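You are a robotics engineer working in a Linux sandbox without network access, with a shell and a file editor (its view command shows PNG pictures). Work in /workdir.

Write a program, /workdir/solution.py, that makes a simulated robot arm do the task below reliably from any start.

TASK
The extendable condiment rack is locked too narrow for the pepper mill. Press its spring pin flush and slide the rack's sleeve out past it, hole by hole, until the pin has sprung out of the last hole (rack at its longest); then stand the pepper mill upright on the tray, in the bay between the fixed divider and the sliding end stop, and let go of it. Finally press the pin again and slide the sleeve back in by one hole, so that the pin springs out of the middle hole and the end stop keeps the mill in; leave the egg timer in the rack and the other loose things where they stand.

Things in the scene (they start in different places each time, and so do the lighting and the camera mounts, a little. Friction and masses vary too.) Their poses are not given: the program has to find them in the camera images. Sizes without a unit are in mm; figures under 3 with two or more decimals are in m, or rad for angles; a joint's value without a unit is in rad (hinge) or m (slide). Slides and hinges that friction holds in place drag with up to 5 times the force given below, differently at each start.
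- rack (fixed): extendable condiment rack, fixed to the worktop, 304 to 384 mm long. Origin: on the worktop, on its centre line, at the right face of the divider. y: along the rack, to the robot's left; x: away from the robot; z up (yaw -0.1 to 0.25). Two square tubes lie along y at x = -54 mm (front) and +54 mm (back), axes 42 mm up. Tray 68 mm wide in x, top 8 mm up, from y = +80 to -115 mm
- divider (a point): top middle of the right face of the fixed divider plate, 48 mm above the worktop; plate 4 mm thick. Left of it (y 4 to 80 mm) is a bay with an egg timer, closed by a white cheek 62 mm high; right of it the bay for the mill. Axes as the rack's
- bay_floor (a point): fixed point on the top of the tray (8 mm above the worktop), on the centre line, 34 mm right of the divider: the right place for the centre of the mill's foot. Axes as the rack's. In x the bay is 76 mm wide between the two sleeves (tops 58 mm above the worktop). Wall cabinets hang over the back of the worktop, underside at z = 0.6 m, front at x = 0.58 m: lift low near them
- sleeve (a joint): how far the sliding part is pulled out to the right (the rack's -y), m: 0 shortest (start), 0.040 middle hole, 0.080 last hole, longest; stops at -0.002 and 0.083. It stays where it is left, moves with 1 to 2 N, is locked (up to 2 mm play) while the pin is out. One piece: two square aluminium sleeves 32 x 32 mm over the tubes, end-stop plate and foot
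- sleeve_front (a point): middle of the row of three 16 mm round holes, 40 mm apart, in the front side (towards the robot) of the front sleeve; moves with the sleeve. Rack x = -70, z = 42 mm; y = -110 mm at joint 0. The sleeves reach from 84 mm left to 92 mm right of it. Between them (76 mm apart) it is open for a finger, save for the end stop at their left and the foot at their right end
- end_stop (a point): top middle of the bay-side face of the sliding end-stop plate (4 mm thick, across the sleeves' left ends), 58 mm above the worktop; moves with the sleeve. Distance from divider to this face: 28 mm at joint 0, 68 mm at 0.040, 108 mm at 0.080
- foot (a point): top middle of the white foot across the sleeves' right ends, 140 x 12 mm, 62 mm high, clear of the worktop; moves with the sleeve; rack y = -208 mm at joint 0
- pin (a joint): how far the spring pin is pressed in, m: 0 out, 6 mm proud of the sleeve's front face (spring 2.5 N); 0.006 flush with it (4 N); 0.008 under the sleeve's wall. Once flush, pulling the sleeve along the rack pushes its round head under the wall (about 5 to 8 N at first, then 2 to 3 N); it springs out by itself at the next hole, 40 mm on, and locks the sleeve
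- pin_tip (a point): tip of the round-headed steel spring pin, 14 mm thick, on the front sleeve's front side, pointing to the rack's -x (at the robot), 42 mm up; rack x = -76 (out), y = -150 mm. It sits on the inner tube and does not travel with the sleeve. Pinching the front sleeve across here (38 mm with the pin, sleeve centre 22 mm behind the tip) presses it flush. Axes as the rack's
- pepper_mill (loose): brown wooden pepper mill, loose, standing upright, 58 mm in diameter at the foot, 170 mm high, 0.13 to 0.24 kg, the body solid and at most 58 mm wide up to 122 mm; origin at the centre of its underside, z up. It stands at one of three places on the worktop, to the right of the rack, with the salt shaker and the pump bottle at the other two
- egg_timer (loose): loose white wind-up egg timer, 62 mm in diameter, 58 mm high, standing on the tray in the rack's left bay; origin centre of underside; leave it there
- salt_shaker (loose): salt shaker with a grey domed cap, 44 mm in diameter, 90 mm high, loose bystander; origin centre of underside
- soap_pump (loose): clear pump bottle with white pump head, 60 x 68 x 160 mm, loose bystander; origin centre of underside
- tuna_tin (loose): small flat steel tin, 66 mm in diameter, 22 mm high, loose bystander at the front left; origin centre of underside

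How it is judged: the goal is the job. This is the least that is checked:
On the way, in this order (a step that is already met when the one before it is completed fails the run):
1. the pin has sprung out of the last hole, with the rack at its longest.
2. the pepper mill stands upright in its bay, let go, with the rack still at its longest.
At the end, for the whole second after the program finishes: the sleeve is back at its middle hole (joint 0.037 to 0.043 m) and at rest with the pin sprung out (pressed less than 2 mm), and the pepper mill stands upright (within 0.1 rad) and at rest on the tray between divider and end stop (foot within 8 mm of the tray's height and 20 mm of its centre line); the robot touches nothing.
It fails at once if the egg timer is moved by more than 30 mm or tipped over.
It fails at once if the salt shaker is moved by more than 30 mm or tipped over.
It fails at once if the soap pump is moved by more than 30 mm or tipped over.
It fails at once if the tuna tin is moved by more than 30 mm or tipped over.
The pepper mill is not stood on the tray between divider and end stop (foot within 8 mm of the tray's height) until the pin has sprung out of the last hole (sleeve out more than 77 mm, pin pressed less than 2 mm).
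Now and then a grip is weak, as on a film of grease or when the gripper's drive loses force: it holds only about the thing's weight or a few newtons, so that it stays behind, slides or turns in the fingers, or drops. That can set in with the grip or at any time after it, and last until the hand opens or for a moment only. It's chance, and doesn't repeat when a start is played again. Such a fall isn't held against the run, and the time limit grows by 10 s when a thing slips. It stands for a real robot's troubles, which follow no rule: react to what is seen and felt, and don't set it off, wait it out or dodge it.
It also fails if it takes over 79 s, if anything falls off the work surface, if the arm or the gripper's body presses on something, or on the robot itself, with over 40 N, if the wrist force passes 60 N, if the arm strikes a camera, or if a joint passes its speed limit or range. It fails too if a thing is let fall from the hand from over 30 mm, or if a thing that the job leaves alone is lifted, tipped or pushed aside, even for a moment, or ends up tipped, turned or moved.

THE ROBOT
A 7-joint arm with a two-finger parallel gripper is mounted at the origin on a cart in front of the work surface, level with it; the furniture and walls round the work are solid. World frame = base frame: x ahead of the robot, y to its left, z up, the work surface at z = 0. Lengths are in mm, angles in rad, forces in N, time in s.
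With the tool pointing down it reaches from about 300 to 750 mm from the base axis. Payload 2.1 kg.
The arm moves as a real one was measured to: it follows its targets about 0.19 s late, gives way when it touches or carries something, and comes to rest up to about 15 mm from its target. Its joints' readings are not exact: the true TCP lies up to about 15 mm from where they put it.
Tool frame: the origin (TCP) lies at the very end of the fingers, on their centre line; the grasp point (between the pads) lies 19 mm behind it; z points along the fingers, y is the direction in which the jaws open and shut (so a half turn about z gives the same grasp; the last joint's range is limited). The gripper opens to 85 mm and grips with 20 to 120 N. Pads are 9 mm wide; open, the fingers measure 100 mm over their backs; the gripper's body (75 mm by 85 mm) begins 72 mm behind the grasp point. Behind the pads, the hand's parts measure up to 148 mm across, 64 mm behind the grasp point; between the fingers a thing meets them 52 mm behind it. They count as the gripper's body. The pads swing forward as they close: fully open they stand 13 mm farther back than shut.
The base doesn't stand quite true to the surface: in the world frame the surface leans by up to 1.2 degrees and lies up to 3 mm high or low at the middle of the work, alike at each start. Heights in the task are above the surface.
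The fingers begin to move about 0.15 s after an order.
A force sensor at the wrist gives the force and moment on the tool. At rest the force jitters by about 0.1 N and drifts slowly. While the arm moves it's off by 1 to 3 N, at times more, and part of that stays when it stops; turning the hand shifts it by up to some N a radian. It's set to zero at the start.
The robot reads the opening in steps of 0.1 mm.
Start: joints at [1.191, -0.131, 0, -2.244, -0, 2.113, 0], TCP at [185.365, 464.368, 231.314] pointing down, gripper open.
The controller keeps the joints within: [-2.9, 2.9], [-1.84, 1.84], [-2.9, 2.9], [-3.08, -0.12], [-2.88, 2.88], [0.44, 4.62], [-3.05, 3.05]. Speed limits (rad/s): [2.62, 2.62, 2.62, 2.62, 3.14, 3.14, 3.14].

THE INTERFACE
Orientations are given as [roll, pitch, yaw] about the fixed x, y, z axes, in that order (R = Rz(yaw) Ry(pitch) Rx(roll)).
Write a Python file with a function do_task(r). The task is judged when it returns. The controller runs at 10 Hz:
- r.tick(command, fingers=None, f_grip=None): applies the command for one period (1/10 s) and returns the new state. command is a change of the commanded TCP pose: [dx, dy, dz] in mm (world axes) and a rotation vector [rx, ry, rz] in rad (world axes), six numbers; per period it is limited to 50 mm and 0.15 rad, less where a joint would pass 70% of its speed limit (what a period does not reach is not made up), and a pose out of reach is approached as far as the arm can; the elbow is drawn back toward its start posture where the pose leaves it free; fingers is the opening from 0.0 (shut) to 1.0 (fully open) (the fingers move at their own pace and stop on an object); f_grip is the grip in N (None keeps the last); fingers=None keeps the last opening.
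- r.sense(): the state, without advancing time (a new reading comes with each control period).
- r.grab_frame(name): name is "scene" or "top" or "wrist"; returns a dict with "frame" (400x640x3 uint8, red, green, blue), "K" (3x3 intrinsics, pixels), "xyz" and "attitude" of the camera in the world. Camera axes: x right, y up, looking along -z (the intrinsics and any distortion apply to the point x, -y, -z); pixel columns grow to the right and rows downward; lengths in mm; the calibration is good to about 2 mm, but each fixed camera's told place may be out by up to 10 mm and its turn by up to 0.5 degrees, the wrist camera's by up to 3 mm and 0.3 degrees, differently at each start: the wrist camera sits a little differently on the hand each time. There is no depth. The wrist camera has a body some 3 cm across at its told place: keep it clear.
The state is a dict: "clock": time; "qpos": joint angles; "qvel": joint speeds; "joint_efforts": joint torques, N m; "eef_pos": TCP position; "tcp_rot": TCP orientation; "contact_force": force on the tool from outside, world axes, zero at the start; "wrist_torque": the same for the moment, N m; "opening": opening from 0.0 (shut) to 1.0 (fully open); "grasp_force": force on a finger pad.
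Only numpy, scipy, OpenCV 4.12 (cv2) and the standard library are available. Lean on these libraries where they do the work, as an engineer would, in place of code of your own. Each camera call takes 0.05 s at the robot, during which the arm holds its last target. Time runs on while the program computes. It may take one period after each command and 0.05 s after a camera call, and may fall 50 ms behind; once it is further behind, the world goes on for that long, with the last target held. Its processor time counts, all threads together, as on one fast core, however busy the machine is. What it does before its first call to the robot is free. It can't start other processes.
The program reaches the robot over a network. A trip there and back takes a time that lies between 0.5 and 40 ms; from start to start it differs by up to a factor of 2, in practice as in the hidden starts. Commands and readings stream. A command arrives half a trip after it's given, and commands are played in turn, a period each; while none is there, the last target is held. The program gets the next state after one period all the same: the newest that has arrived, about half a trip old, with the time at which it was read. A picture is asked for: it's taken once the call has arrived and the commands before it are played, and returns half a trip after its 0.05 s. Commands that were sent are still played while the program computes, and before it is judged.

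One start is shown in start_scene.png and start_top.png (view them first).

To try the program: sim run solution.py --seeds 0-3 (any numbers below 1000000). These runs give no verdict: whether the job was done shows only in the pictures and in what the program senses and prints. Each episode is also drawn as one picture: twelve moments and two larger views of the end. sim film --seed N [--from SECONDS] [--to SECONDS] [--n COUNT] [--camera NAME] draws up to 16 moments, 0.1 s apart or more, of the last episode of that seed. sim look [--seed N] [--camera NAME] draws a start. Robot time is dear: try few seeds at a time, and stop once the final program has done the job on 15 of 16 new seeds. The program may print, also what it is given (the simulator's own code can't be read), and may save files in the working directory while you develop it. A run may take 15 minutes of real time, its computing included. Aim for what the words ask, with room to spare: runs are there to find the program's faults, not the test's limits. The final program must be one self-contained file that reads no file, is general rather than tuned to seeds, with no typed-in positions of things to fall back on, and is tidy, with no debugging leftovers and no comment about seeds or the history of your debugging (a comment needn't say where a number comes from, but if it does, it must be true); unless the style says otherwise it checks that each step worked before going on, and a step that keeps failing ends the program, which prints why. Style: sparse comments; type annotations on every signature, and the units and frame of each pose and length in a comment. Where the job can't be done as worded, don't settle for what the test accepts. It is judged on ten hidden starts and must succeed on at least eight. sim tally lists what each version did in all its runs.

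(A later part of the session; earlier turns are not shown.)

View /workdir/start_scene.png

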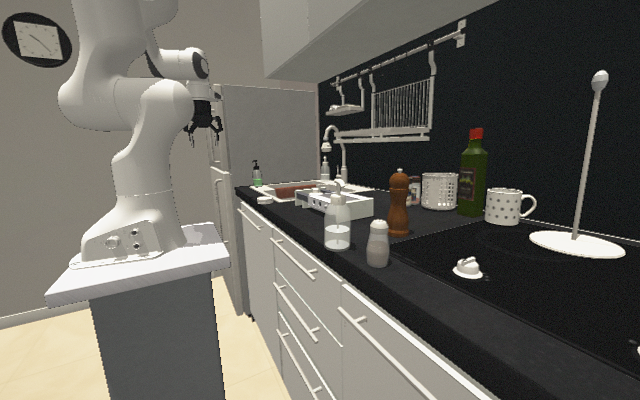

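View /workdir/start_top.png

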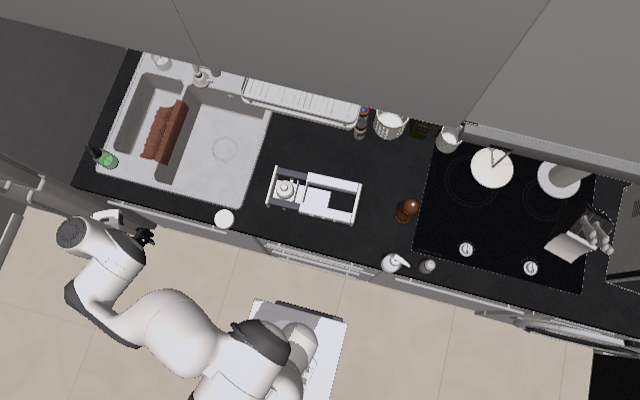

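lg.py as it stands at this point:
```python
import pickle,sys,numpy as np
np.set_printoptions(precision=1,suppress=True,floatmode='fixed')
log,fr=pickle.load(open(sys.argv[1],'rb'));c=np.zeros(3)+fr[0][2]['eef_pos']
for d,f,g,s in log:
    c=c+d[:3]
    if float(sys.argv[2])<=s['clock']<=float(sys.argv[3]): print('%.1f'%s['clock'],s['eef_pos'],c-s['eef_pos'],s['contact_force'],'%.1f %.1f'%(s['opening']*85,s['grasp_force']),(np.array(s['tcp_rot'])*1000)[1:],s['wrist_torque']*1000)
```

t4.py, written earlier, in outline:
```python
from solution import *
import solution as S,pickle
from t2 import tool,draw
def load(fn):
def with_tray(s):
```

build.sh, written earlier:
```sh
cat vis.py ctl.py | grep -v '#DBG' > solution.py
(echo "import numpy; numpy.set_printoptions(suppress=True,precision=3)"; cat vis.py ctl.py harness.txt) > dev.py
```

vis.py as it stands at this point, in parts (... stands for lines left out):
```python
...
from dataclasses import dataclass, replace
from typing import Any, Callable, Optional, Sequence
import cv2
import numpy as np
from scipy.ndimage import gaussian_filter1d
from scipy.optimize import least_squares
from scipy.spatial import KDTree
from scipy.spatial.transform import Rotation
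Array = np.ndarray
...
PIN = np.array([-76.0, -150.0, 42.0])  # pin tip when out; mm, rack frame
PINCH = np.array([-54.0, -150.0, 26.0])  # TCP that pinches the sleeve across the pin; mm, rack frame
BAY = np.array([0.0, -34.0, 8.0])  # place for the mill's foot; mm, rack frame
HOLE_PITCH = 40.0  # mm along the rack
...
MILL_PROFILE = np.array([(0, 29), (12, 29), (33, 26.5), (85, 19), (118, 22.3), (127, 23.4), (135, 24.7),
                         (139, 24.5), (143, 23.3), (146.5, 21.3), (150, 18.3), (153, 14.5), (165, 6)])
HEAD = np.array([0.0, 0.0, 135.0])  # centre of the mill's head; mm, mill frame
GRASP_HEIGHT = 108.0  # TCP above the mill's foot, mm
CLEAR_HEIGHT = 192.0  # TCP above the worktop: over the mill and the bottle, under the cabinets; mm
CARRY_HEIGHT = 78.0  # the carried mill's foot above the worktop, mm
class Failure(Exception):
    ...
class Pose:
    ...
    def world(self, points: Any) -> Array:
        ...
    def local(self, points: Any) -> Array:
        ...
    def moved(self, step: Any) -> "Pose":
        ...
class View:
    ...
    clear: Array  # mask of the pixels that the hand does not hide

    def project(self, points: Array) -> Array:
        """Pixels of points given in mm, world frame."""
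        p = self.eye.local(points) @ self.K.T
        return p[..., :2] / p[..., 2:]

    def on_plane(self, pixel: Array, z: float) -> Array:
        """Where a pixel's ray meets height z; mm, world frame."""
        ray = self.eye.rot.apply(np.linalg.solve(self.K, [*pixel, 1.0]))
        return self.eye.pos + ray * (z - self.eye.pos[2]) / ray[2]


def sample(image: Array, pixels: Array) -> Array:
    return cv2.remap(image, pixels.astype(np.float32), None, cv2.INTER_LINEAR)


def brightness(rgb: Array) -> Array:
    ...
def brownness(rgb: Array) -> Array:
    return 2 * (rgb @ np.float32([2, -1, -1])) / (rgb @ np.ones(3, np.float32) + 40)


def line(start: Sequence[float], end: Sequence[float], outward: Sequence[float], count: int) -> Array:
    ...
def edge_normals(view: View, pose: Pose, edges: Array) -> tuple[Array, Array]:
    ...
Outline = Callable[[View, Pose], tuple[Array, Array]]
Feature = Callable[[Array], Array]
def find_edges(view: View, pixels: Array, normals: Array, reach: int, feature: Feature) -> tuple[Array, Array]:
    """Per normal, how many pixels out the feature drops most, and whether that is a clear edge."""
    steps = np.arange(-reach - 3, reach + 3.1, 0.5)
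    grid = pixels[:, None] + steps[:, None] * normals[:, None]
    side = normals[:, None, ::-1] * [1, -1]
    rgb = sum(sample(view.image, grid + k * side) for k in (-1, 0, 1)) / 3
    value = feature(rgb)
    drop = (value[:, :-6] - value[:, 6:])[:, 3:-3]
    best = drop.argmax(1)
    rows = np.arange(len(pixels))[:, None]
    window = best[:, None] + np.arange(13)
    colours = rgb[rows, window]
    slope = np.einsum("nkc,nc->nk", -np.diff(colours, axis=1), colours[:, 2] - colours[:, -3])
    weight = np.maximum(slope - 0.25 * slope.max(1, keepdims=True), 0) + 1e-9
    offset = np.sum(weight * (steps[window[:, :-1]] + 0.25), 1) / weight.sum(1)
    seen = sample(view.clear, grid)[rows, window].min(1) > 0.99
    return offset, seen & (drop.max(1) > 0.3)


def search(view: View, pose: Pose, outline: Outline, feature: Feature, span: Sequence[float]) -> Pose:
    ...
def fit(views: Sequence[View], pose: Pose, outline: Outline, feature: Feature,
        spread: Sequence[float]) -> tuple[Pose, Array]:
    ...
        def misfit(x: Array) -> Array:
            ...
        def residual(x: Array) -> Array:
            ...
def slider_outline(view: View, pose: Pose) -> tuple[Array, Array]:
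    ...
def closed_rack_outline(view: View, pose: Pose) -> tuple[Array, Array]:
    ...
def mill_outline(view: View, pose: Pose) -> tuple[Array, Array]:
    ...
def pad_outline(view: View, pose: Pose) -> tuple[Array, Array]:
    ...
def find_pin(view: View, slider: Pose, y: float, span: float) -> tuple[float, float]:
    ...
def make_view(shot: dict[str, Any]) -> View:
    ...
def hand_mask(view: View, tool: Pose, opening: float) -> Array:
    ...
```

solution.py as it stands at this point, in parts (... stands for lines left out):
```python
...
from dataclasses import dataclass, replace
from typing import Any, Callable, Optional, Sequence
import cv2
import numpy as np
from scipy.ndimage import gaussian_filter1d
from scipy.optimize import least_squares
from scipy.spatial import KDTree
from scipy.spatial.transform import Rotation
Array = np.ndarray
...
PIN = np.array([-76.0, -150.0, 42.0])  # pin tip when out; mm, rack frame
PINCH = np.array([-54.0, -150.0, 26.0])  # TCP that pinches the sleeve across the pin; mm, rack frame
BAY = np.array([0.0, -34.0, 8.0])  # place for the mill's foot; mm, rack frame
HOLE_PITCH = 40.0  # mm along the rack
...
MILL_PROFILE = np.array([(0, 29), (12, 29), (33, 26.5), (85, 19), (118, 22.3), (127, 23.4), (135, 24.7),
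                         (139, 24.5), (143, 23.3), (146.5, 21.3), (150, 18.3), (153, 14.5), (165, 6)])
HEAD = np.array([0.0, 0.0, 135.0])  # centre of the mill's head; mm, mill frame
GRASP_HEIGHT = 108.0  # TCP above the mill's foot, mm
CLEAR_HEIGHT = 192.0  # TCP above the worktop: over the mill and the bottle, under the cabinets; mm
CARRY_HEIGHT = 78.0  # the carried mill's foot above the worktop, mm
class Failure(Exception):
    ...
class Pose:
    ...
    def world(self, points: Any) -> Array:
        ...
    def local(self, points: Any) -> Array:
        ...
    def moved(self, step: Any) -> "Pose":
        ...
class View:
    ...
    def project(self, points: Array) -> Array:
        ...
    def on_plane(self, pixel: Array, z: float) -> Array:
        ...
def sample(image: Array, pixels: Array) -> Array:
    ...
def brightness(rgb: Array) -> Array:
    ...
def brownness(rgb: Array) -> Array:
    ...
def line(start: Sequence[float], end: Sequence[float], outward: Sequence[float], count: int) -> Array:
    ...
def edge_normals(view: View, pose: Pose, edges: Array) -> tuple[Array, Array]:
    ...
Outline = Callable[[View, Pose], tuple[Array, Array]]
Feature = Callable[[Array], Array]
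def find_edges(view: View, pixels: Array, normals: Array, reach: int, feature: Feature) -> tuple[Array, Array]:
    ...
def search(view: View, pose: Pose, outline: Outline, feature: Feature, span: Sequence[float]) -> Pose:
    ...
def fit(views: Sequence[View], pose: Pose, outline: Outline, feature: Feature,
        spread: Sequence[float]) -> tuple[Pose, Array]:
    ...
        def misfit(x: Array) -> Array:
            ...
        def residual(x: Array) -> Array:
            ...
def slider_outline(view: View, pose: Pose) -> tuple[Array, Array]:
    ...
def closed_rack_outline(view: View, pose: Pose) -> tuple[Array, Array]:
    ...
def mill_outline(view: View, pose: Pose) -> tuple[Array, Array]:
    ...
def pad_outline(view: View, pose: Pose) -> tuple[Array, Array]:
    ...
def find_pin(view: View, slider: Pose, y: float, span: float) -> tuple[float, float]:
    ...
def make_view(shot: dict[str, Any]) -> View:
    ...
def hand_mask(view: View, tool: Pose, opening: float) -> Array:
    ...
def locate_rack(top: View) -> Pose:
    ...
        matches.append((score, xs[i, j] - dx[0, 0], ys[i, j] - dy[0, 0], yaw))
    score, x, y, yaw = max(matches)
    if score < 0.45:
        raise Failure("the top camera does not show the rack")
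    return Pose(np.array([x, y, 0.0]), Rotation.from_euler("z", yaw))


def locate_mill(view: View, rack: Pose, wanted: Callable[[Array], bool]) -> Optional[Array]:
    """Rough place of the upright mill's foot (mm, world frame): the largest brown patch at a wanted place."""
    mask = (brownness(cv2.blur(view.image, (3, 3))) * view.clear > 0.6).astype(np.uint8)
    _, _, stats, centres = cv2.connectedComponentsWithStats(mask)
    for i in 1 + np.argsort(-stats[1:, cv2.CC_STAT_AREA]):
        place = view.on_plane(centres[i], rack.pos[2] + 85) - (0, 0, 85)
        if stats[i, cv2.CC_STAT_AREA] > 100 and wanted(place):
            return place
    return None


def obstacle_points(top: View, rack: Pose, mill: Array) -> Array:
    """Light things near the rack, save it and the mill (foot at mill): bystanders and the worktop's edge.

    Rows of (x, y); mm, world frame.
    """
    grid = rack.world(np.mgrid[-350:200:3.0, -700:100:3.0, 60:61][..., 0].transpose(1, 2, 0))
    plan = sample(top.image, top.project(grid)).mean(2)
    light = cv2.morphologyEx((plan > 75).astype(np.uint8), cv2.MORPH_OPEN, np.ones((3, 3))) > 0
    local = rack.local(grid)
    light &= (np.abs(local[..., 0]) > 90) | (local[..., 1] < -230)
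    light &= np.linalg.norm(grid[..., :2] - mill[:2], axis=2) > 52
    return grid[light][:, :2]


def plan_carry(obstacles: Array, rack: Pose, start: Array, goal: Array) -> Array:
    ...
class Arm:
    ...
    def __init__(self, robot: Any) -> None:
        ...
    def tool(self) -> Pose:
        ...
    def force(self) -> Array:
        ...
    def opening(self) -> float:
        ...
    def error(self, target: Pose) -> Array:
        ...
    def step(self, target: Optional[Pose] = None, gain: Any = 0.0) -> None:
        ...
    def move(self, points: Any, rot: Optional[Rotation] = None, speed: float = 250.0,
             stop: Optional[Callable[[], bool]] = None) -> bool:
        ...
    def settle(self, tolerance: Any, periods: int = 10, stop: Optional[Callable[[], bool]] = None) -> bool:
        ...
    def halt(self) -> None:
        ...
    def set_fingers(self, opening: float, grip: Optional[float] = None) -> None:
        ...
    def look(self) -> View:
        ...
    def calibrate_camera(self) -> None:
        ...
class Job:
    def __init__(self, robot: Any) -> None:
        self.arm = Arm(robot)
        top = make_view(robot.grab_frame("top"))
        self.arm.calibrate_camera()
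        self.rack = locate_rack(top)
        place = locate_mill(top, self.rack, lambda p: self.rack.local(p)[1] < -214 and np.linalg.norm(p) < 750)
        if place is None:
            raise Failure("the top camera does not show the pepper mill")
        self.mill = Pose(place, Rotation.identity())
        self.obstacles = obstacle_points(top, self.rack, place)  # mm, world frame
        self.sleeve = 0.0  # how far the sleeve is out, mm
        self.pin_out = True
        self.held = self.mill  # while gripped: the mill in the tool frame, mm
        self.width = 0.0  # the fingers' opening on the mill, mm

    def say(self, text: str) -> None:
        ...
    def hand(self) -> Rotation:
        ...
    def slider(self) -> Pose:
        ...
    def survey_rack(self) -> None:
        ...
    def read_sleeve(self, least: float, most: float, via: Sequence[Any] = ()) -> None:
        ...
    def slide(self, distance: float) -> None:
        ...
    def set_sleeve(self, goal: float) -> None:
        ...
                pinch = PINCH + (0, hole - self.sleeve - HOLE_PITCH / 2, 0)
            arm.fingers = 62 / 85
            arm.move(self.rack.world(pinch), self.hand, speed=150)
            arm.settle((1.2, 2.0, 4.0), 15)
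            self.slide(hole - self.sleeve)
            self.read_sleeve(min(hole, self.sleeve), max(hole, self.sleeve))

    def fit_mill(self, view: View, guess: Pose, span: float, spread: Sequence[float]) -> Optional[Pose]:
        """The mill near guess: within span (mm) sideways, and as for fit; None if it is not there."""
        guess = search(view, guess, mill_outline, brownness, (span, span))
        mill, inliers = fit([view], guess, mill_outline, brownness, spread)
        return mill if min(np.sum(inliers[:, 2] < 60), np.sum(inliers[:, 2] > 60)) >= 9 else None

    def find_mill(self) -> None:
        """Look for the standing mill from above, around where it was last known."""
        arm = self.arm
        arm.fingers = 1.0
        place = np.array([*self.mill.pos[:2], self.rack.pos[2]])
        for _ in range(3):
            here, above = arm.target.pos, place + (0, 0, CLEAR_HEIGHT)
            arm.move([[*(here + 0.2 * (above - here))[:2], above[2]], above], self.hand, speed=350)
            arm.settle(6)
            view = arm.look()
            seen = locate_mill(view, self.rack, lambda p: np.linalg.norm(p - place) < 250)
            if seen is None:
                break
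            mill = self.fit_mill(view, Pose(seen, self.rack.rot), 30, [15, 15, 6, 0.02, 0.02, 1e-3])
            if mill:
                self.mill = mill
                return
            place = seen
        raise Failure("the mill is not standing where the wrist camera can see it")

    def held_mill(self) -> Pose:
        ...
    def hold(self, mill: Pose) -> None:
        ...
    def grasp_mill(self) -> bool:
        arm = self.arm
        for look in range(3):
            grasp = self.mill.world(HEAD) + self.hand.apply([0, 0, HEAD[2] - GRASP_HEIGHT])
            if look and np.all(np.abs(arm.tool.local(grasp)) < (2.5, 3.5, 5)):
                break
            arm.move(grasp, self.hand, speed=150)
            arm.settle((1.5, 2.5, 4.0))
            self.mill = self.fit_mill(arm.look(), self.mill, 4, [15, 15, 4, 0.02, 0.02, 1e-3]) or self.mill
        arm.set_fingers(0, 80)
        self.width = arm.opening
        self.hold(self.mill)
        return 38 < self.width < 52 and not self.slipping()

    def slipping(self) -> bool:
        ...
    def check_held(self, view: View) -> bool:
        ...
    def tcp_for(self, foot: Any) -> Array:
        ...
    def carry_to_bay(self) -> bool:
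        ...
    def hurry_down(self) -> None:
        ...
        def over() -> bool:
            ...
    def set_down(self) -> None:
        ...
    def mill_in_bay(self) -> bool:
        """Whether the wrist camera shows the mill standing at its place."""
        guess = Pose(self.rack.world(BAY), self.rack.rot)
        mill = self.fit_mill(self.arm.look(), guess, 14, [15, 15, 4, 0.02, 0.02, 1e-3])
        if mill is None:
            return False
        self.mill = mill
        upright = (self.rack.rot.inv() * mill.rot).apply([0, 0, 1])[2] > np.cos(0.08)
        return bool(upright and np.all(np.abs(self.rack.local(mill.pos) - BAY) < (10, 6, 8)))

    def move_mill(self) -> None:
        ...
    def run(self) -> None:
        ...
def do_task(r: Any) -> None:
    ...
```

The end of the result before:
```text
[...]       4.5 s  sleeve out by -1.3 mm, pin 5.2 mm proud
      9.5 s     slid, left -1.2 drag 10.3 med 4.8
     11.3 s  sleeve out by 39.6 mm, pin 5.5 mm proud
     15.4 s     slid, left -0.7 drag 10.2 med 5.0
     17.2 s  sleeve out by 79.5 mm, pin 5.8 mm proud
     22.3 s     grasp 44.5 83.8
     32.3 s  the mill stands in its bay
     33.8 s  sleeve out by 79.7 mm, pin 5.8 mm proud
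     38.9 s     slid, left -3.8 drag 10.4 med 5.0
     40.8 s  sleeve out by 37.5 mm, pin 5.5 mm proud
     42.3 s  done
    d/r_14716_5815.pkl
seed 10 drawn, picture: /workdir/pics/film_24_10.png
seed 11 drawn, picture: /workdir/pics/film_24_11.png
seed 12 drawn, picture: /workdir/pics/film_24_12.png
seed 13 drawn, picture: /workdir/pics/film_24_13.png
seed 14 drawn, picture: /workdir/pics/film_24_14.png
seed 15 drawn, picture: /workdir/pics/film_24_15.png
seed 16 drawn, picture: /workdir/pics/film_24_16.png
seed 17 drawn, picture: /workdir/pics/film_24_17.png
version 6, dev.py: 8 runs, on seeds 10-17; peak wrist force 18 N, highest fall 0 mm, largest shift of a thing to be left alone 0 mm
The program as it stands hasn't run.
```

```bash
cd /workdir; grep -B3 -E "^stopped|done" o1.txt | grep -E "mill|stopped"; echo; awk '/^seed 16: /,/pkl/' o1.txt | sed -n 16,36p; python3 lg.py d/r_12275_7231.pkl 28.3 32; grep -h mount o1.txt; python3 - <<'E'
import pickle,cv2,numpy as np
ims=[]
for f in ['15227_8019','12789_6836','12275_7231','14716_5815']:
    log,fr=pickle.load(open(f'd/r_{f}.pkl','rb'));ims.append(cv2.resize(fr[-1][1]['frame'][170:340,250:370],None,fx=4,fy=4,interpolation=cv2.INTER_CUBIC))
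cv2.imwrite('a.png',np.hstack(ims)[...,::-1])
E
```

View /workdir/a.png

```text
     40.0 s     mill [557.2  83.4  16.4] [ 0.009 -0.018 -0.   ] 47 14 tool [ 33.4   6.1 179.5] rack [  3.3 -34.7   8.3]
     41.6 s     mill [511.4 101.1  14.5] [ 0.018 -0.035 -0.   ] 42 11 tool [ 38.4   1.5 177.1] rack [  1.9 -34.7   6.1]
     40.7 s     mill [520.  129.2  12.9] [ 0.019 -0.018 -0.   ] 45 11 tool [ 35.6   1.9 181.5] rack [  0.4 -34.8   5.6]
     42.2 s     mill [543.9 120.2  15.5] [0.023 0.005 0.   ] 44 11 tool [ 34.4   6.2 180. ] rack [  4.3 -34.9   7. ]
     42.3 s     mill [550.1  79.4  13.8] [ 0.025 -0.031 -0.   ] 43 11 tool [ 33.6   2.1 182.8] rack [ -0.1 -34.7   5.2]

     17.4 s  sleeve out by 79.8 mm, pin 5.8 mm proud
     17.4 s     -0.1 88 24 [461.5 -19.2  50.3] [-0.019 -0.015  0.012]
     19.4 s     mill [ 377.3 -254.9    4.7] [ 0.018 -0.015 -0.   ] 30 14 tool [  0.6  17.  195.5] rack [-163.7 -383.7   -6.8]
     20.8 s     mill [ 376.8 -253.7    7.5] [ 0.026 -0.016 -0.   ] 39 17 tool [  3.2   4.3 101.9] rack [-164.2 -382.6   -4. ]
     22.1 s     mill [ 376.5 -253.9    8.4] [ 0.029 -0.017 -0.   ] 40 18 tool [  5.   -0.5 107.1] rack [-164.4 -382.8   -3.1]
     22.7 s     grasp 45.1 81.6
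     22.7 s     via [[np.float64(410.96355235220597), np.float64(-253.08178294225905), np.float64(193.75583475437998)], array([417.617,  59.426, 194.105])]
     26.2 s     mill [418.7  57.2  85.5] [ 0.023 -0.012 -0.003] 35 19 tool [  3.2   1.1 109.6] rack [-117.3  -73.8   79.3]
     28.1 s     mill [538.1  99.5  81.5] [ 0.007 -0.001  0.001] 36 17 tool [  3.1   1.  113. ] rack [  2.4 -32.8  74.3]
     28.1 s     bay [537.6  97.3  16.1] 49 10
     29.4 s     mill [538.3  97.3  36.3] [ 0.006  0.002 -0.   ] 24 19 tool [  2.7   0.3 112.5] rack [  1.  -34.4  28.2]
     29.4 s  the grip on the mill is not firm
     29.4 s     landing [ -0. -34.  28.] [ -0. -34.  28.]
     31.4 s     down [ -1.8 -38.  117.4] [-1.5  0.1  5.7]
     31.9 s     mill [537.3  94.9  16.4] [ 0.029 -0.018 -0.   ] 52 17 tool [  2.8   0.5 109. ] rack [ -0.3 -36.4   8.3]
     31.9 s  the mill stands in its bay
     33.5 s  sleeve out by 80.1 mm, pin 5.8 mm proud
     33.5 s     0.2 87 24 [461.6 -18.8  49.8] [-0.019 -0.019  0.012]
     35.9 s     at pinch [ -51.8 -148.8   24.9]
     36.4 s     pinch 30.0 65.4 [-4.2 -0.3  1.4]
     38.6 s     slid, left -3.6 drag 12.7 med 7.4
28.3 [535.8  98.4 194.5] [-0.9 -3.4 -1.0] [ 0.5  0.3 -1.5] 45.1 81.6 [  21.1 1583.0] [-16.6 -25.8   3.4]
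28.4 [535.5  97.9 193.8] [-0.7 -3.2 -8.8] [ 0.7  0.3 -1.4] 45.1 81.6 [  22.0 1582.5] [-10.1 -66.0  11.7]
28.5 [533.6  97.1 190.2] [  1.2  -2.6 -14.9] [ 0.3 -0.3 -1.0] 45.1 81.6 [  23.9 1582.0] [-12.1 -22.4  -5.0]
28.6 [532.2  96.3 183.3] [  2.9  -1.9 -17.3] [ 0.6 -0.2 -1.7] 45.1 81.6 [  25.3 1581.5] [ -1.3 -61.9   4.7]
28.7 [531.7  95.9 173.9] [  3.9  -1.5 -14.7] [-0.1 -0.4 -1.3] 45.1 81.6 [  25.6 1581.3] [-10.4 -69.1  21.0]
28.8 [531.6  95.6 164.1] [ 4.5 -1.1 -9.2] [ 0.3  0.4 -1.9] 45.1 81.6 [  25.2 1581.2] [ -6.9 -62.6   7.2]
28.9 [531.8  95.6 156.0] [ 4.7 -0.9 -1.9] [ 0.5  0.0 -2.8] 45.1 81.6 [  24.5 1581.4] [ -0.9 -64.4  10.7]
29.0 [532.2  95.7 151.1] [ 5.0 -0.7  2.0] [ 0.7 -0.2 -2.7] 45.1 81.6 [  23.6 1581.6] [-14.8 -59.3   5.6]
29.1 [533.2  96.0 149.3] [ 4.7 -0.7  3.2] [ 0.6  0.0 -1.7] 45.1 81.6 [  22.8 1581.7] [-11.0 -63.1  17.6]
29.2 [534.5  96.4 149.2] [ 3.9 -0.8  3.3] [ 0.3  0.6 -1.0] 45.1 81.6 [  22.0 1581.8] [-11.8 -37.1   9.7]
29.3 [535.7  96.7 149.1] [ 2.7 -1.1  3.3] [ 0.6  0.3 -1.7] 45.1 81.6 [  21.4 1582.2] [  8.3 -40.6  16.2]
29.4 [536.4  96.9 148.9] [ 1.7 -1.3  3.6] [ 0.2  0.1 -1.3] 45.1 81.6 [  21.0 1582.4] [ -6.5 -36.3   7.0]
29.6 [536.7  97.0 148.2] [ 1.0 -1.4  2.0] [ 0.3  0.0 -1.8] 45.1 81.6 [  20.9 1582.6] [-20.8 -23.1   7.8]
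29.6 [536.6  96.9 147.5] [ 0.9 -1.4 -0.7] [ 0.4  0.3 -1.4] 45.1 81.6 [  20.9 1582.6] [-16.4 -31.1  -4.4]
29.8 [536.1  96.7 146.0] [ 1.1 -1.3 -2.6] [ 0.5 -0.1 -1.3] 45.1 81.6 [  20.9 1582.5] [-19.5 -32.2   8.8]
29.9 [535.2  96.5 143.9] [ 1.9 -1.0 -2.9] [ 0.2  0.8 -1.4] 45.1 81.6 [  20.9 1582.5] [-24.3 -13.6   3.8]
29.9 [534.3  96.2 141.4] [ 2.7 -0.7 -0.4] [ 1.2  0.2 -1.2] 45.1 81.6 [  20.9 1582.4] [-20.1 -15.4  18.7]
30.1 [533.7  96.0 139.2] [ 3.5 -0.4  1.2] [ 0.9  0.1 -1.8] 45.1 81.6 [  21.1 1582.4] [-20.0 -18.6  23.0]
30.1 [533.5  95.9 138.1] [ 4.0 -0.1  1.7] [ 0.4 -0.1 -1.7] 45.1 81.6 [  21.4 1582.4] [-25.3 -17.7  -6.2]
30.2 [533.5  95.9 137.5] [ 3.1 -0.5  3.0] [ 0.6 -0.1 -1.8] 45.1 81.6 [  21.6 1582.3] [-13.6 -30.5   5.4]
30.4 [533.5  95.7 137.4] [ 3.1 -0.4  1.1] [ 0.4  0.1 -1.5] 45.1 81.6 [  22.0 1582.2] [-27.9 -21.6  16.2]
30.4 [533.6  95.5 137.3] [ 3.0 -0.2 -0.8] [ 0.6  0.1 -1.3] 45.1 81.6 [  22.3 1581.9] [-16.5 -21.8  10.1]
30.6 [533.7  95.4 136.5] [ 2.9 -0.0 -2.0] [ 0.3 -0.0 -1.1] 45.1 81.6 [  22.3 1581.6] [-15.5 -24.7  25.5]
30.6 [533.6  95.3 134.8] [ 3.0  0.0 -2.3] [ 0.4 -0.4 -1.1] 45.1 81.6 [  22.3 1581.6] [-14.1 -19.6   7.8]
30.8 [533.5  95.3 132.6] [ 3.1 -0.0 -2.1] [ 0.3  0.1 -1.4] 45.1 81.6 [  22.2 1581.7] [-15.0 -19.3  11.5]
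30.9 [533.4  95.4 130.3] [ 3.2 -0.0 -1.8] [ 0.4 -0.6 -1.4] 45.1 81.6 [  22.2 1581.9] [-14.3 -21.1  -0.6]
30.9 [533.4  95.4 128.1] [ 3.2 -0.1 -1.6] [ 0.4 -0.2 -1.8] 45.1 81.6 [  22.0 1582.0] [-20.0 -32.6  11.8]
31.1 [533.4  95.4 126.1] [ 3.2 -0.1 -1.6] [ 0.9  0.2 -1.8] 45.1 81.6 [  21.9 1582.0] [-17.6 -36.9  17.8]
31.1 [533.8  95.3 125.6] [ 2.8  0.0 -3.1] [-0.1 -0.0  0.7] 45.1 81.8 [  21.9 1581.7] [-10.0 172.7  11.8]
31.2 [534.0  95.4 125.6] [ 2.6 -0.0 -5.1] [-0.5 -0.1  2.1] 45.1 82.0 [  22.0 1582.0] [-61.9 299.9  17.8]
31.4 [534.2  95.4 125.5] [ 2.4 -0.1 -7.0] [-0.9  0.0  3.9] 45.1 82.1 [  22.0 1582.0] [-83.9 419.8  20.4]
31.4 [534.4  95.4 125.5] [ 2.8 -0.6  2.4] [-0.9 -0.1  4.2] 45.1 82.2 [  22.1 1582.1] [-55.8 453.2  15.6]
31.6 [534.5  95.4 125.5] [ 2.8 -0.6  2.3] [-0.2  0.4  2.4] 45.1 82.0 [  22.3 1582.0] [ 41.8 272.1  21.0]
31.6 [534.4  95.2 125.4] [ 2.9 -0.4  2.5] [0.8 0.1 0.1] 51.1 0.0 [  22.6 1581.9] [-26.0 -21.3  12.0]
31.8 [534.5  95.0 125.4] [ 2.8 -0.2  2.5] [0.6 0.1 0.4] 66.0 0.0 [  22.8 1581.4] [-21.2 -15.7  15.5]
31.9 [534.5  94.8 125.4] [2.7 0.1 2.5] [0.6 0.1 0.5] 80.9 0.0 [  23.0 1581.2] [-13.1 -13.3  23.4]
31.9 [534.5  94.6 125.4] [2.7 0.2 2.5] [0.4 0.1 0.3] 85.0 0.0 [  23.2 1581.0] [ -7.1 -11.4  11.6]
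    mount [-1.326 -1.067 -1.886] 40
    mount [-1.964  1.619 -1.698] 40
    mount [1.332 0.54  1.418] 40
    mount [0.526 2.265 0.868] 40
    mount [-0.672  1.573  0.274] 40
    mount [ 0.993 -1.828  1.609] 40
    mount [-0.89   0.297  1.334] 40
    mount [2.164 0.241 1.349] 40
```

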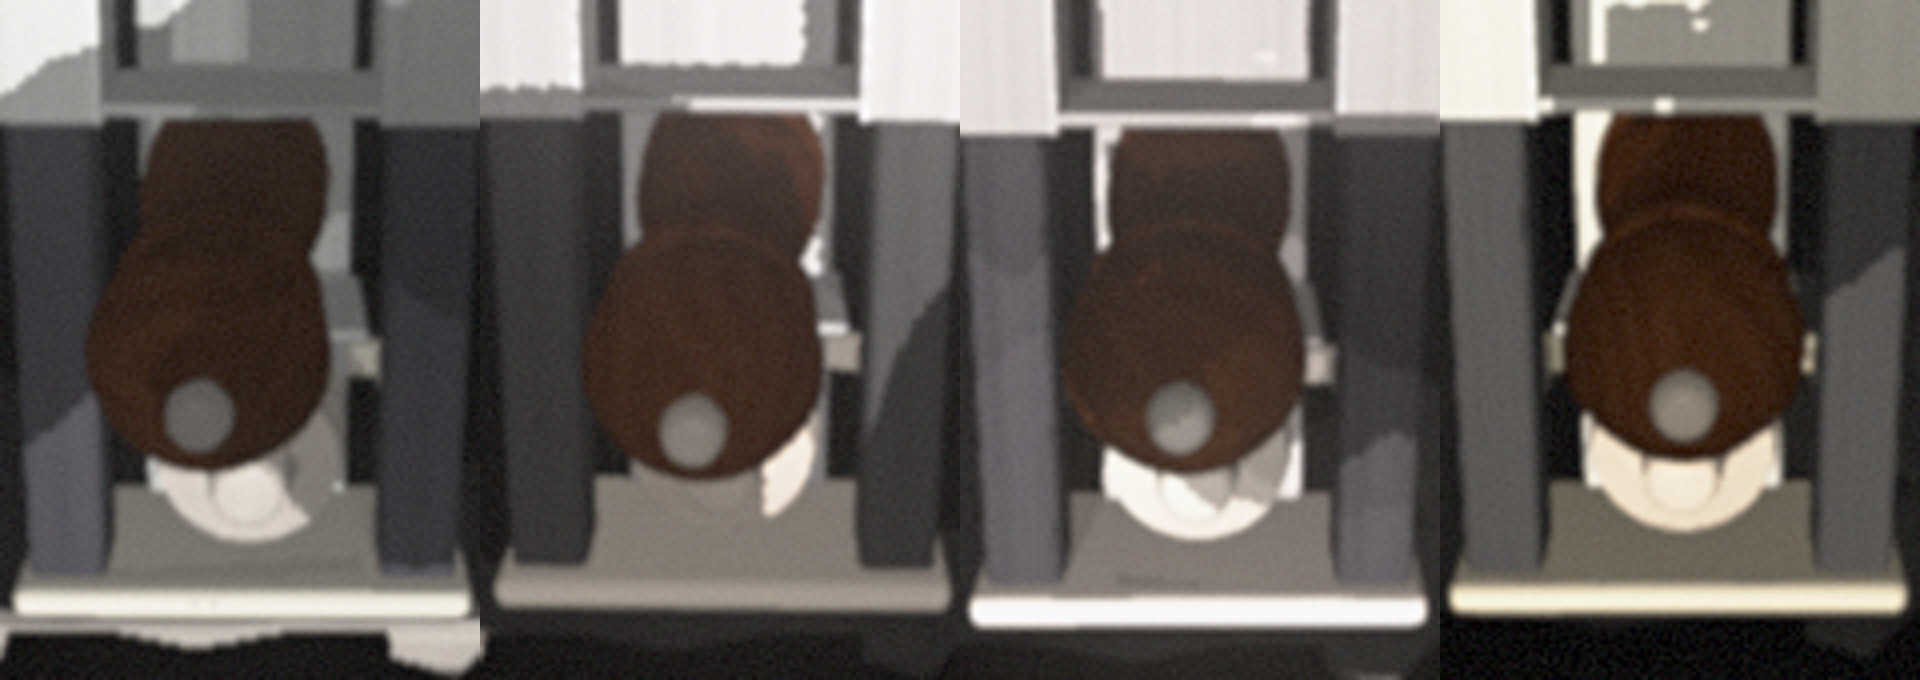

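```bash
cd /workdir; cat > t7.py <<'E'
from t4 import *
import glob
V=load('d/r_12275_7231.pkl');ims=[];im2=[]
for k in [k for k in sorted(V) if 19<k<32]:
    v=V[k];ims.append(cv2.resize(v.image[130:330,240:370].astype(np.uint8),None,fx=2,fy=2));b=brownness(v.image)[130:330,240:370]
    im2.append(cv2.resize(np.dstack([np.clip(b*200,0,255).astype(np.uint8)]*3),None,fx=2,fy=2))
    print(k,v.image[255:265,300:310].mean((0,1)),v.image[255:265,300:310].std((0,1)),v.image[100:110,200:210].mean((0,1)),np.percentile(cv2.blur(b,(5,5)),90))
cv2.imwrite('a.png',np.vstack([np.hstack(ims),np.hstack(im2)])[...,::-1])
for f in sorted(glob.glob('d/r_*')):
    log,fr=pickle.load(open(f,'rb'));v=make_view(fr[0][1]);R=locate_rack(v);m=locate_mill(v,R,lambda p:R.local(p)[1]<-214 and np.linalg.norm(p)<750)
    u=v.project(m+(0,0,85)).astype(int);b=brownness(cv2.blur(v.image,(3,3)))[u[1]-20:u[1]+20,u[0]-20:u[0]+20]
    print(f,(b>.6).sum(),(b>.4).sum(),np.percentile(b,90).round(2),R.pos,m.round())
E
python3 t7.py
```

View /workdir/a.png

```text
19.4 [57.19 52.55 48.94] [3.423 3.565 3.635] [18.54 18.2  19.66] 0.4209658
20.8 [72.62 49.67 36.52] [2.928 3.079 3.52 ] [23.96 23.22 24.68] 0.6587128
22.1 [70.29 47.6  34.68] [2.681 3.169 3.49 ] [22.52 22.17 23.74] 0.6375244
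26.2 [51.48 34.2  25.44] [2.978 3.72  4.373] [45.5  43.98 44.17] 0.54416794
28.1 [59.08 38.54 27.22] [2.992 3.192 3.862] [47.79 46.71 47.79] 0.607227
29.4 [53.74 35.4  25.52] [3.145 3.852 4.446] [46.03 44.74 45.87] 0.5741289
31.9 [52.32 33.71 23.23] [2.557 3.542 4.24 ] [49.78 48.45 49.49] 0.6088372
d/r_12275_7231.pkl 288 334 0.76 [521. 127.   0.] [ 363. -256.    0.]
d/r_12748_6923.pkl 353 409 0.79 [488. 139.   0.] [ 376. -364.    0.]
d/r_12789_6836.pkl 310 365 0.81 [533. 142.   0.] [ 383. -239.    0.]
d/r_12831_6741.pkl 275 322 0.8 [539. 157.   0.] [ 365. -241.    0.]
d/r_13073_7461.pkl 275 329 0.73 [512. 172.   0.] [ 399. -239.    0.]
d/r_13443_8375.pkl 111 216 0.48 [530. 166.   0.] [ 399. -250.    0.]
d/r_13929_7386.pkl 318 375 0.8 [521. 133.   0.] [ 540. -250.    0.]
d/r_14114_7346.pkl 109 281 0.53 [545. 127.   0.] [ 390. -247.    0.]
d/r_14716_5815.pkl 131 346 0.54 [527. 127.   0.] [ 387. -374.    0.]
d/r_15004_6475.pkl 302 357 0.74 [512. 178.   0.] [ 379. -249.    0.]
d/r_15227_8019.pkl 135 359 0.58 [548. 166.   0.] [ 546. -266.    0.]
d/r_15314_6717.pkl 320 371 0.78 [536. 142.   0.] [ 518. -249.    0.]
d/r_15417_7409.pkl 273 331 0.71 [503. 118.   0.] [ 394. -269.    0.]
d/r_15509_5549.pkl 338 406 0.78 [536. 127.   0.] [ 397. -361.    0.]
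```

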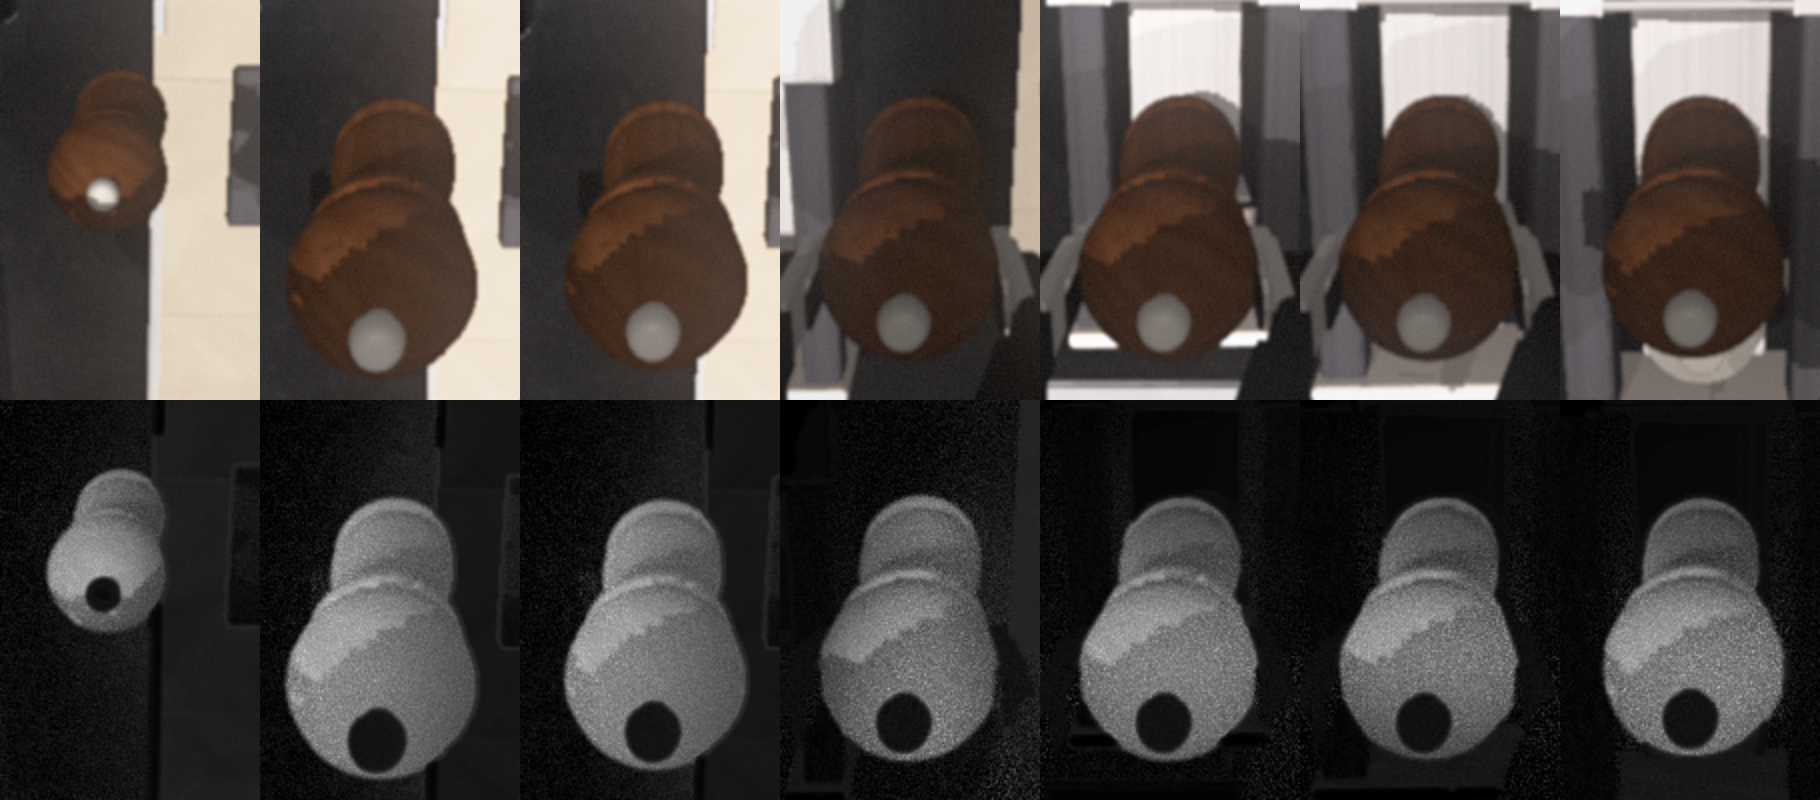

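```bash
cd /workdir; python3 - <<'E'
v=open('vis.py').read()
v=v.replace('''    return 2 * (rgb @ np.float32([2, -1, -1])) / (rgb @ np.ones(3, np.float32) + 40)
''','''    """About 0.4 to 1 on the mill, below 0.15 on grey things and on the pale floor."""
    total = rgb @ np.ones(3, np.float32)
    return 2 * (rgb @ np.float32([2, -1, -1])) / (total + 40) - total / 3000
''')
v=v.replace("for k in (-1, 0, 1)) / 3","for k in range(-2, 3)) / 5").replace("(drop.max(1) > 0.3)","(drop.max(1) > 0.2)")
v=v.replace('''    def on_plane(self, pixel: Array, z: float) -> Array:
        """Where a pixel's ray meets height z; mm, world frame."""
        ray = self.eye.rot.apply(np.linalg.solve(self.K, [*pixel, 1.0]))
        return self.eye.pos + ray * (z - self.eye.pos[2]) / ray[2]
''','')
v=v.replace("\n\n\n\ndef","\n\n\ndef")
open('vis.py','w').write(v)
c=open('ctl.py').read()
a=c.index("def locate_mill");b=c.index("def obstacle_points")
c=c[:a]+'''def locate_mill(view: View, places: Array) -> Optional[Array]:
    """Roughly where the upright mill's foot is among a grid of places 3 mm apart; mm, world frame."""
    pixels = view.project(places + (0, 0, 85))
    brown = cv2.blur(brownness(sample(view.image, pixels)) * sample(view.clear, pixels), (3, 3))
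    patches = cv2.blur(brown, (11, 11))
    peak = np.unravel_index(patches.argmax(), patches.shape)
    if patches[peak] < 0.22:
        return None
    near = np.linalg.norm(places - places[peak], axis=2) < 70
    return places[near & (brown > 0.6 * patches[peak])].mean(0)


def fit_mill(view: View, guess: Pose, span: float, spread: Sequence[float], whole: bool = True) -> Optional[Pose]:
    """The mill within span (mm) sideways of guess, or None; its foot must show if whole. Spread as for fit."""
    guess = search(view, guess, mill_outline, brownness, (span, span))
    mill, inliers = fit([view], guess, mill_outline, brownness, spread)
    axis = view.project(mill.world(np.linspace((0, 0, 40), HEAD, 12)))
    brown = np.median(brownness(sample(view.image, axis[None])))
    foot = np.sum(inliers[:, 2] < 60)
    print(f"   mill {mill.pos.round(1)} {mill.rot.as_euler('xyz').round(3)} {len(inliers)} {foot} {brown:.2f}")  #DBG
    return mill if brown > 0.2 and len(inliers) >= 20 and (foot >= 7 or not whole) else None


def flat_grid(xs: Sequence[float], ys: Sequence[float], z: float) -> Array:
    """Points 3 mm apart over two ranges at one height; mm, in any one frame."""
    x, y = np.mgrid[xs[0]:xs[1]:3.0, ys[0]:ys[1]:3.0]
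    return np.dstack([x, y, np.full_like(x, z)])


'''+c[b:]
c=c.replace("grid = rack.world(np.mgrid[-350:200:3.0, -700:100:3.0, 60:61][..., 0].transpose(1, 2, 0))","grid = rack.world(flat_grid((-350, 200), (-700, 100), 60))")
c=c.replace('''        place = locate_mill(top, self.rack, lambda p: self.rack.local(p)[1] < -214 and np.linalg.norm(p) < 750)
''','''        x, y, _ = self.rack.pos
        place = locate_mill(top, flat_grid((x - 260, x + 140), (y - 700, y - 200), 0))
''')
a=c.index("    def fit_mill(self");b=c.index("    def find_mill")
c=c[:a]+c[b:]
c=c.replace("self.fit_mill(","fit_mill(")
c=c.replace("seen = locate_mill(view, self.rack, lambda p: np.linalg.norm(p - place) < 250)","seen = locate_mill(view, place + flat_grid((-180, 180), (-180, 180), 0))")
c=c.replace('''        mill = fit_mill(self.arm.look(), guess, 14, [15, 15, 4, 0.02, 0.02, 1e-3])
''','''        whole = self.sleeve > 1.5 * HOLE_PITCH  # else the end stop hides the foot
        mill = fit_mill(self.arm.look(), guess, 14, [15, 15, 4, 0.02, 0.02, 1e-3], whole)
''')
c=c.replace('''        self.mill = mill
        upright =''','''        self.mill = mill
        self.say(f"   in bay {self.rack.local(mill.pos).round(1)} {(self.rack.rot.inv() * mill.rot).as_rotvec()}")  #DBG
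        upright =''')
c=c.replace('''        return bool(upright and np.all(np.abs(self.rack.local(mill.pos) - BAY) < (10, 6, 8)))''','''        return bool(upright and np.all(np.abs(self.rack.local(mill.pos) - BAY) < (10, 6 if whole else 10, 8)))''')
open('ctl.py','w').write(c)
E
sh build.sh; cat > t8.py <<'E'
from t4 import *
import re,glob,dev
rng=np.random.default_rng(0)
for f in sorted(glob.glob('d/r_*')):
    log,fr=pickle.load(open(f,'rb'));v=make_view(fr[0][1]);R=locate_rack(v);x,y,_=R.pos;G=flat_grid((x - 260, x + 140), (y - 700, y - 200), 0);m=locate_mill(v,G)
    b=cv2.blur(brownness(sample(v.image,v.project(G+(0,0,85)))),(11,11));far=np.linalg.norm(G-m,axis=2)>70
    print(f,m.round(),'peak %.2f elsewhere %.2f'%(b.max(),b[far].max()))
for blk in open('o1.txt').read().split('\nseed '):
    fn=re.search(r'd/r_\S+',blk)
    if not fn: continue
    V=load(fn[0]);print(fn[0]);first=True
    rot=Rotation.from_euler('xyz',[float(x) for x in re.search(r'rack \[.*?\] \[(.*?)\]',blk)[1].split()])
    L=re.findall(r'([\d.]+) s     mill \[(.*?)\]',blk)
    for t,p in L:
        k=min(V,key=lambda k:abs(k-float(t)));p=np.array(p.split(),float)
        if first:
            s=locate_mill(V[k],p+flat_grid((-180, 180), (-180, 180), 0));print('   loc',(s-p).round());first=False
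        m=dev.fit_mill(V[k],Pose(p+rng.uniform(-3,3,3),rot),6,[15,15,4,.03,.03,.001],t!=L[-1][0])
        if m is None: print('NONE')
E
python3 t8.py
```

```text
d/r_12275_7231.pkl [ 363. -256.    0.] peak 0.74 elsewhere -0.01
d/r_12748_6923.pkl [ 376. -364.    0.] peak 0.75 elsewhere -0.01
d/r_12789_6836.pkl [ 384. -239.    0.] peak 0.77 elsewhere -0.01
d/r_12831_6741.pkl [ 364. -240.    0.] peak 0.80 elsewhere 0.01
d/r_13073_7461.pkl [ 400. -239.    0.] peak 0.74 elsewhere -0.03
d/r_13443_8375.pkl [ 391. -246.    0.] peak 0.54 elsewhere 0.02
d/r_13929_7386.pkl [ 541. -251.    0.] peak 0.76 elsewhere 0.00
d/r_14114_7346.pkl [ 380. -239.    0.] peak 0.53 elsewhere 0.05
d/r_14716_5815.pkl [ 378. -358.    0.] peak 0.58 elsewhere 0.06
d/r_15004_6475.pkl [ 379. -249.    0.] peak 0.73 elsewhere 0.02
d/r_15227_8019.pkl [ 530. -257.    0.] peak 0.60 elsewhere 0.04
d/r_15314_6717.pkl [ 519. -249.    0.] peak 0.78 elsewhere -0.02
d/r_15417_7409.pkl [ 395. -269.    0.] peak 0.69 elsewhere -0.02
d/r_15509_5549.pkl [ 398. -362.    0.] peak 0.71 elsewhere -0.02
d/r_14114_7346.pkl
   loc [-4.  7.  0.]
   mill [ 392.6 -252.7    8.4] [-0.029 -0.051 -0.058] 55 23 0.88
   mill [ 391.9 -251.4    9.4] [-0.022 -0.051 -0.058] 55 23 0.84
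   mill [428.2  49.5  85.4] [-0.021 -0.039 -0.058] 39 23 0.85
   mill [555.5  87.6  79.2] [-0.04  -0.031 -0.058] 39 22 0.85
   mill [556.5  84.7  36. ] [-0.04  -0.037 -0.058] 42 23 0.85
   mill [556.1  83.2  17.1] [-0.012 -0.06  -0.058] 56 22 0.89
   mill [557.3  83.7  15.8] [-0.007 -0.055 -0.058] 46 12 0.86
d/r_12748_6923.pkl
   loc [-1.  6.  0.]
   mill [ 395.7 -375.8   11.3] [-0.008 -0.043 -0.101] 56 23 0.76
   mill [ 395.3 -374.7   12.5] [ 0.001 -0.043 -0.101] 57 23 0.80
   mill [387.5  74.5  83.2] [-0.021 -0.028 -0.101] 39 21 0.75
   mill [512.5 105.8  82.2] [-0.026 -0.027 -0.101] 42 23 0.78
   mill [511.7 102.5  35.1] [-0.027 -0.026 -0.101] 43 24 0.77
   mill [510.7 101.3  17.7] [ 0.024 -0.048 -0.101] 54 23 0.79
   mill [511.7 101.8  13.6] [ 0.011 -0.051 -0.101] 42 11 0.82
d/r_13073_7461.pkl
   loc [-3.  6. -0.]
   mill [ 411.9 -255.     8.3] [-0.009 -0.053 -0.049] 56 22 0.84
   mill [ 410.9 -253.4   10. ] [ 0.005 -0.051 -0.049] 55 23 0.74
   mill [398.1  98.1  84.5] [ 0.007 -0.034 -0.049] 39 20 0.71
   mill [521.4 132.8  79.3] [-0.014 -0.037 -0.049] 42 23 0.77
   mill [521.9 131.4  31.3] [-0.026 -0.034 -0.049] 43 23 0.73
   mill [518.6 129.2  16.7] [ 0.027 -0.056 -0.049] 53 22 0.74
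   mill [520.3 130.3  11.7] [ 0.01  -0.056 -0.049] 44 13 0.77
d/r_15227_8019.pkl
   loc [-2.  4.  0.]
   mill [ 528.3 -270.4   14.2] [-0.003 -0.012 -0.021] 56 23 0.77
   mill [ 528.3 -268.8   13.4] [ 0.001 -0.015 -0.021] 55 22 0.65
   mill [428.4  81.4  86.7] [-0.019 -0.004 -0.021] 40 23 0.58
   mill [551.6 128.   80. ] [-0.013  0.009 -0.022] 41 22 0.54
   mill [552.6 123.   34.3] [-0.024  0.001 -0.022] 43 23 0.54
   mill [553.7 119.1  16.3] [ 0.008 -0.017 -0.021] 58 22 0.49
   mill [554.4 121.1  16.4] [ 0.014 -0.021 -0.021] 42 11 0.46
d/r_12789_6836.pkl
   loc [-1.  7.  0.]
   mill [ 394.6 -259.8   11.1] [-0.029 -0.016  0.191] 50 22 0.74
   mill [ 393.8 -258.2    8.9] [-0.031 -0.01   0.191] 56 23 0.75
   mill [ 393.8 -258.3    8.7] [-0.032 -0.01   0.191] 58 23 0.74
   mill [441.8  33.1  84.9] [-0.02  -0.015  0.191] 41 23 0.69
   mill [558.2  96.1  81.2] [-0.034 -0.015  0.191] 38 22 0.55
   mill [559.7  94.7  33.1] [-0.058 -0.017  0.191] 41 21 0.50
   mill [556.6  90.3  16.8] [-0.028 -0.021  0.191] 56 23 0.54
   mill [556.7  92.3  17.8] [-0.014 -0.019  0.191] 45 12 0.39
d/r_13443_8375.pkl
   loc [0. 5. 0.]
   mill [ 394.7 -251.2    6.2] [ 0.001 -0.017 -0.095] 55 23 0.76
   mill [ 393.8 -250.1    9.7] [ 0.015 -0.019 -0.095] 54 23 0.76
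   mill [ 393.9 -250.1    9.3] [ 0.011 -0.019 -0.095] 56 23 0.77
   mill [409.   92.7  83.9] [ 0.006 -0.013 -0.095] 40 22 0.72
   mill [540.8 124.1  81.1] [ 0.003 -0.005 -0.095] 39 23 0.69
   mill [542.5 122.5  32.4] [-0.019 -0.008 -0.095] 44 24 0.69
   mill [542.5 119.6  15.9] [ 0.016 -0.023 -0.095] 57 23 0.70
   mill [543.8 120.8  15.7] [ 0.02  -0.022 -0.095] 45 11 0.41
d/r_12275_7231.pkl
   loc [3. 3. 0.]
   mill [ 377. -255.    6.] [ 0.002 -0.03   0.009] 50 22 0.61
   mill [ 376.6 -253.8    7.8] [ 0.008 -0.031  0.009] 56 22 0.60
   mill [ 376.5 -253.9    7.8] [ 0.007 -0.03   0.009] 56 21 0.53
   mill [418.5  57.4  83.4] [-0.006 -0.024  0.009] 41 23 0.59
   mill [538.   99.8  78.8] [-0.024 -0.014  0.009] 43 23 0.59
   mill [538.5  97.4  36. ] [-0.016 -0.014  0.009] 41 23 0.59
   mill [537.3  95.   16.5] [ 0.01  -0.032  0.009] 56 22 0.53
   mill [538.6  94.2  16.3] [ 0.012 -0.035  0.009] 35 9 0.32
d/r_14716_5815.pkl
   loc [-3.  5. -0.]
   mill [ 393.4 -375.    10.4] [-0.007 -0.034  0.012] 55 23 0.84
   mill [ 393.3 -373.6   10.7] [-0.003 -0.034  0.012] 58 22 0.79
   mill [430.8  38.9  88.4] [-0.006 -0.008  0.012] 40 23 0.84
   mill [553.6  83.5  81.4] [-0.017 -0.014  0.012] 42 23 0.80
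   mill [553.2  80.7  31.8] [-0.037 -0.01   0.012] 42 23 0.82
   mill [549.3  76.4  17.5] [ 0.015 -0.045  0.012] 54 22 0.84
   mill [550.2  80.   13.6] [ 0.01  -0.044  0.012] 43 12 0.78
```

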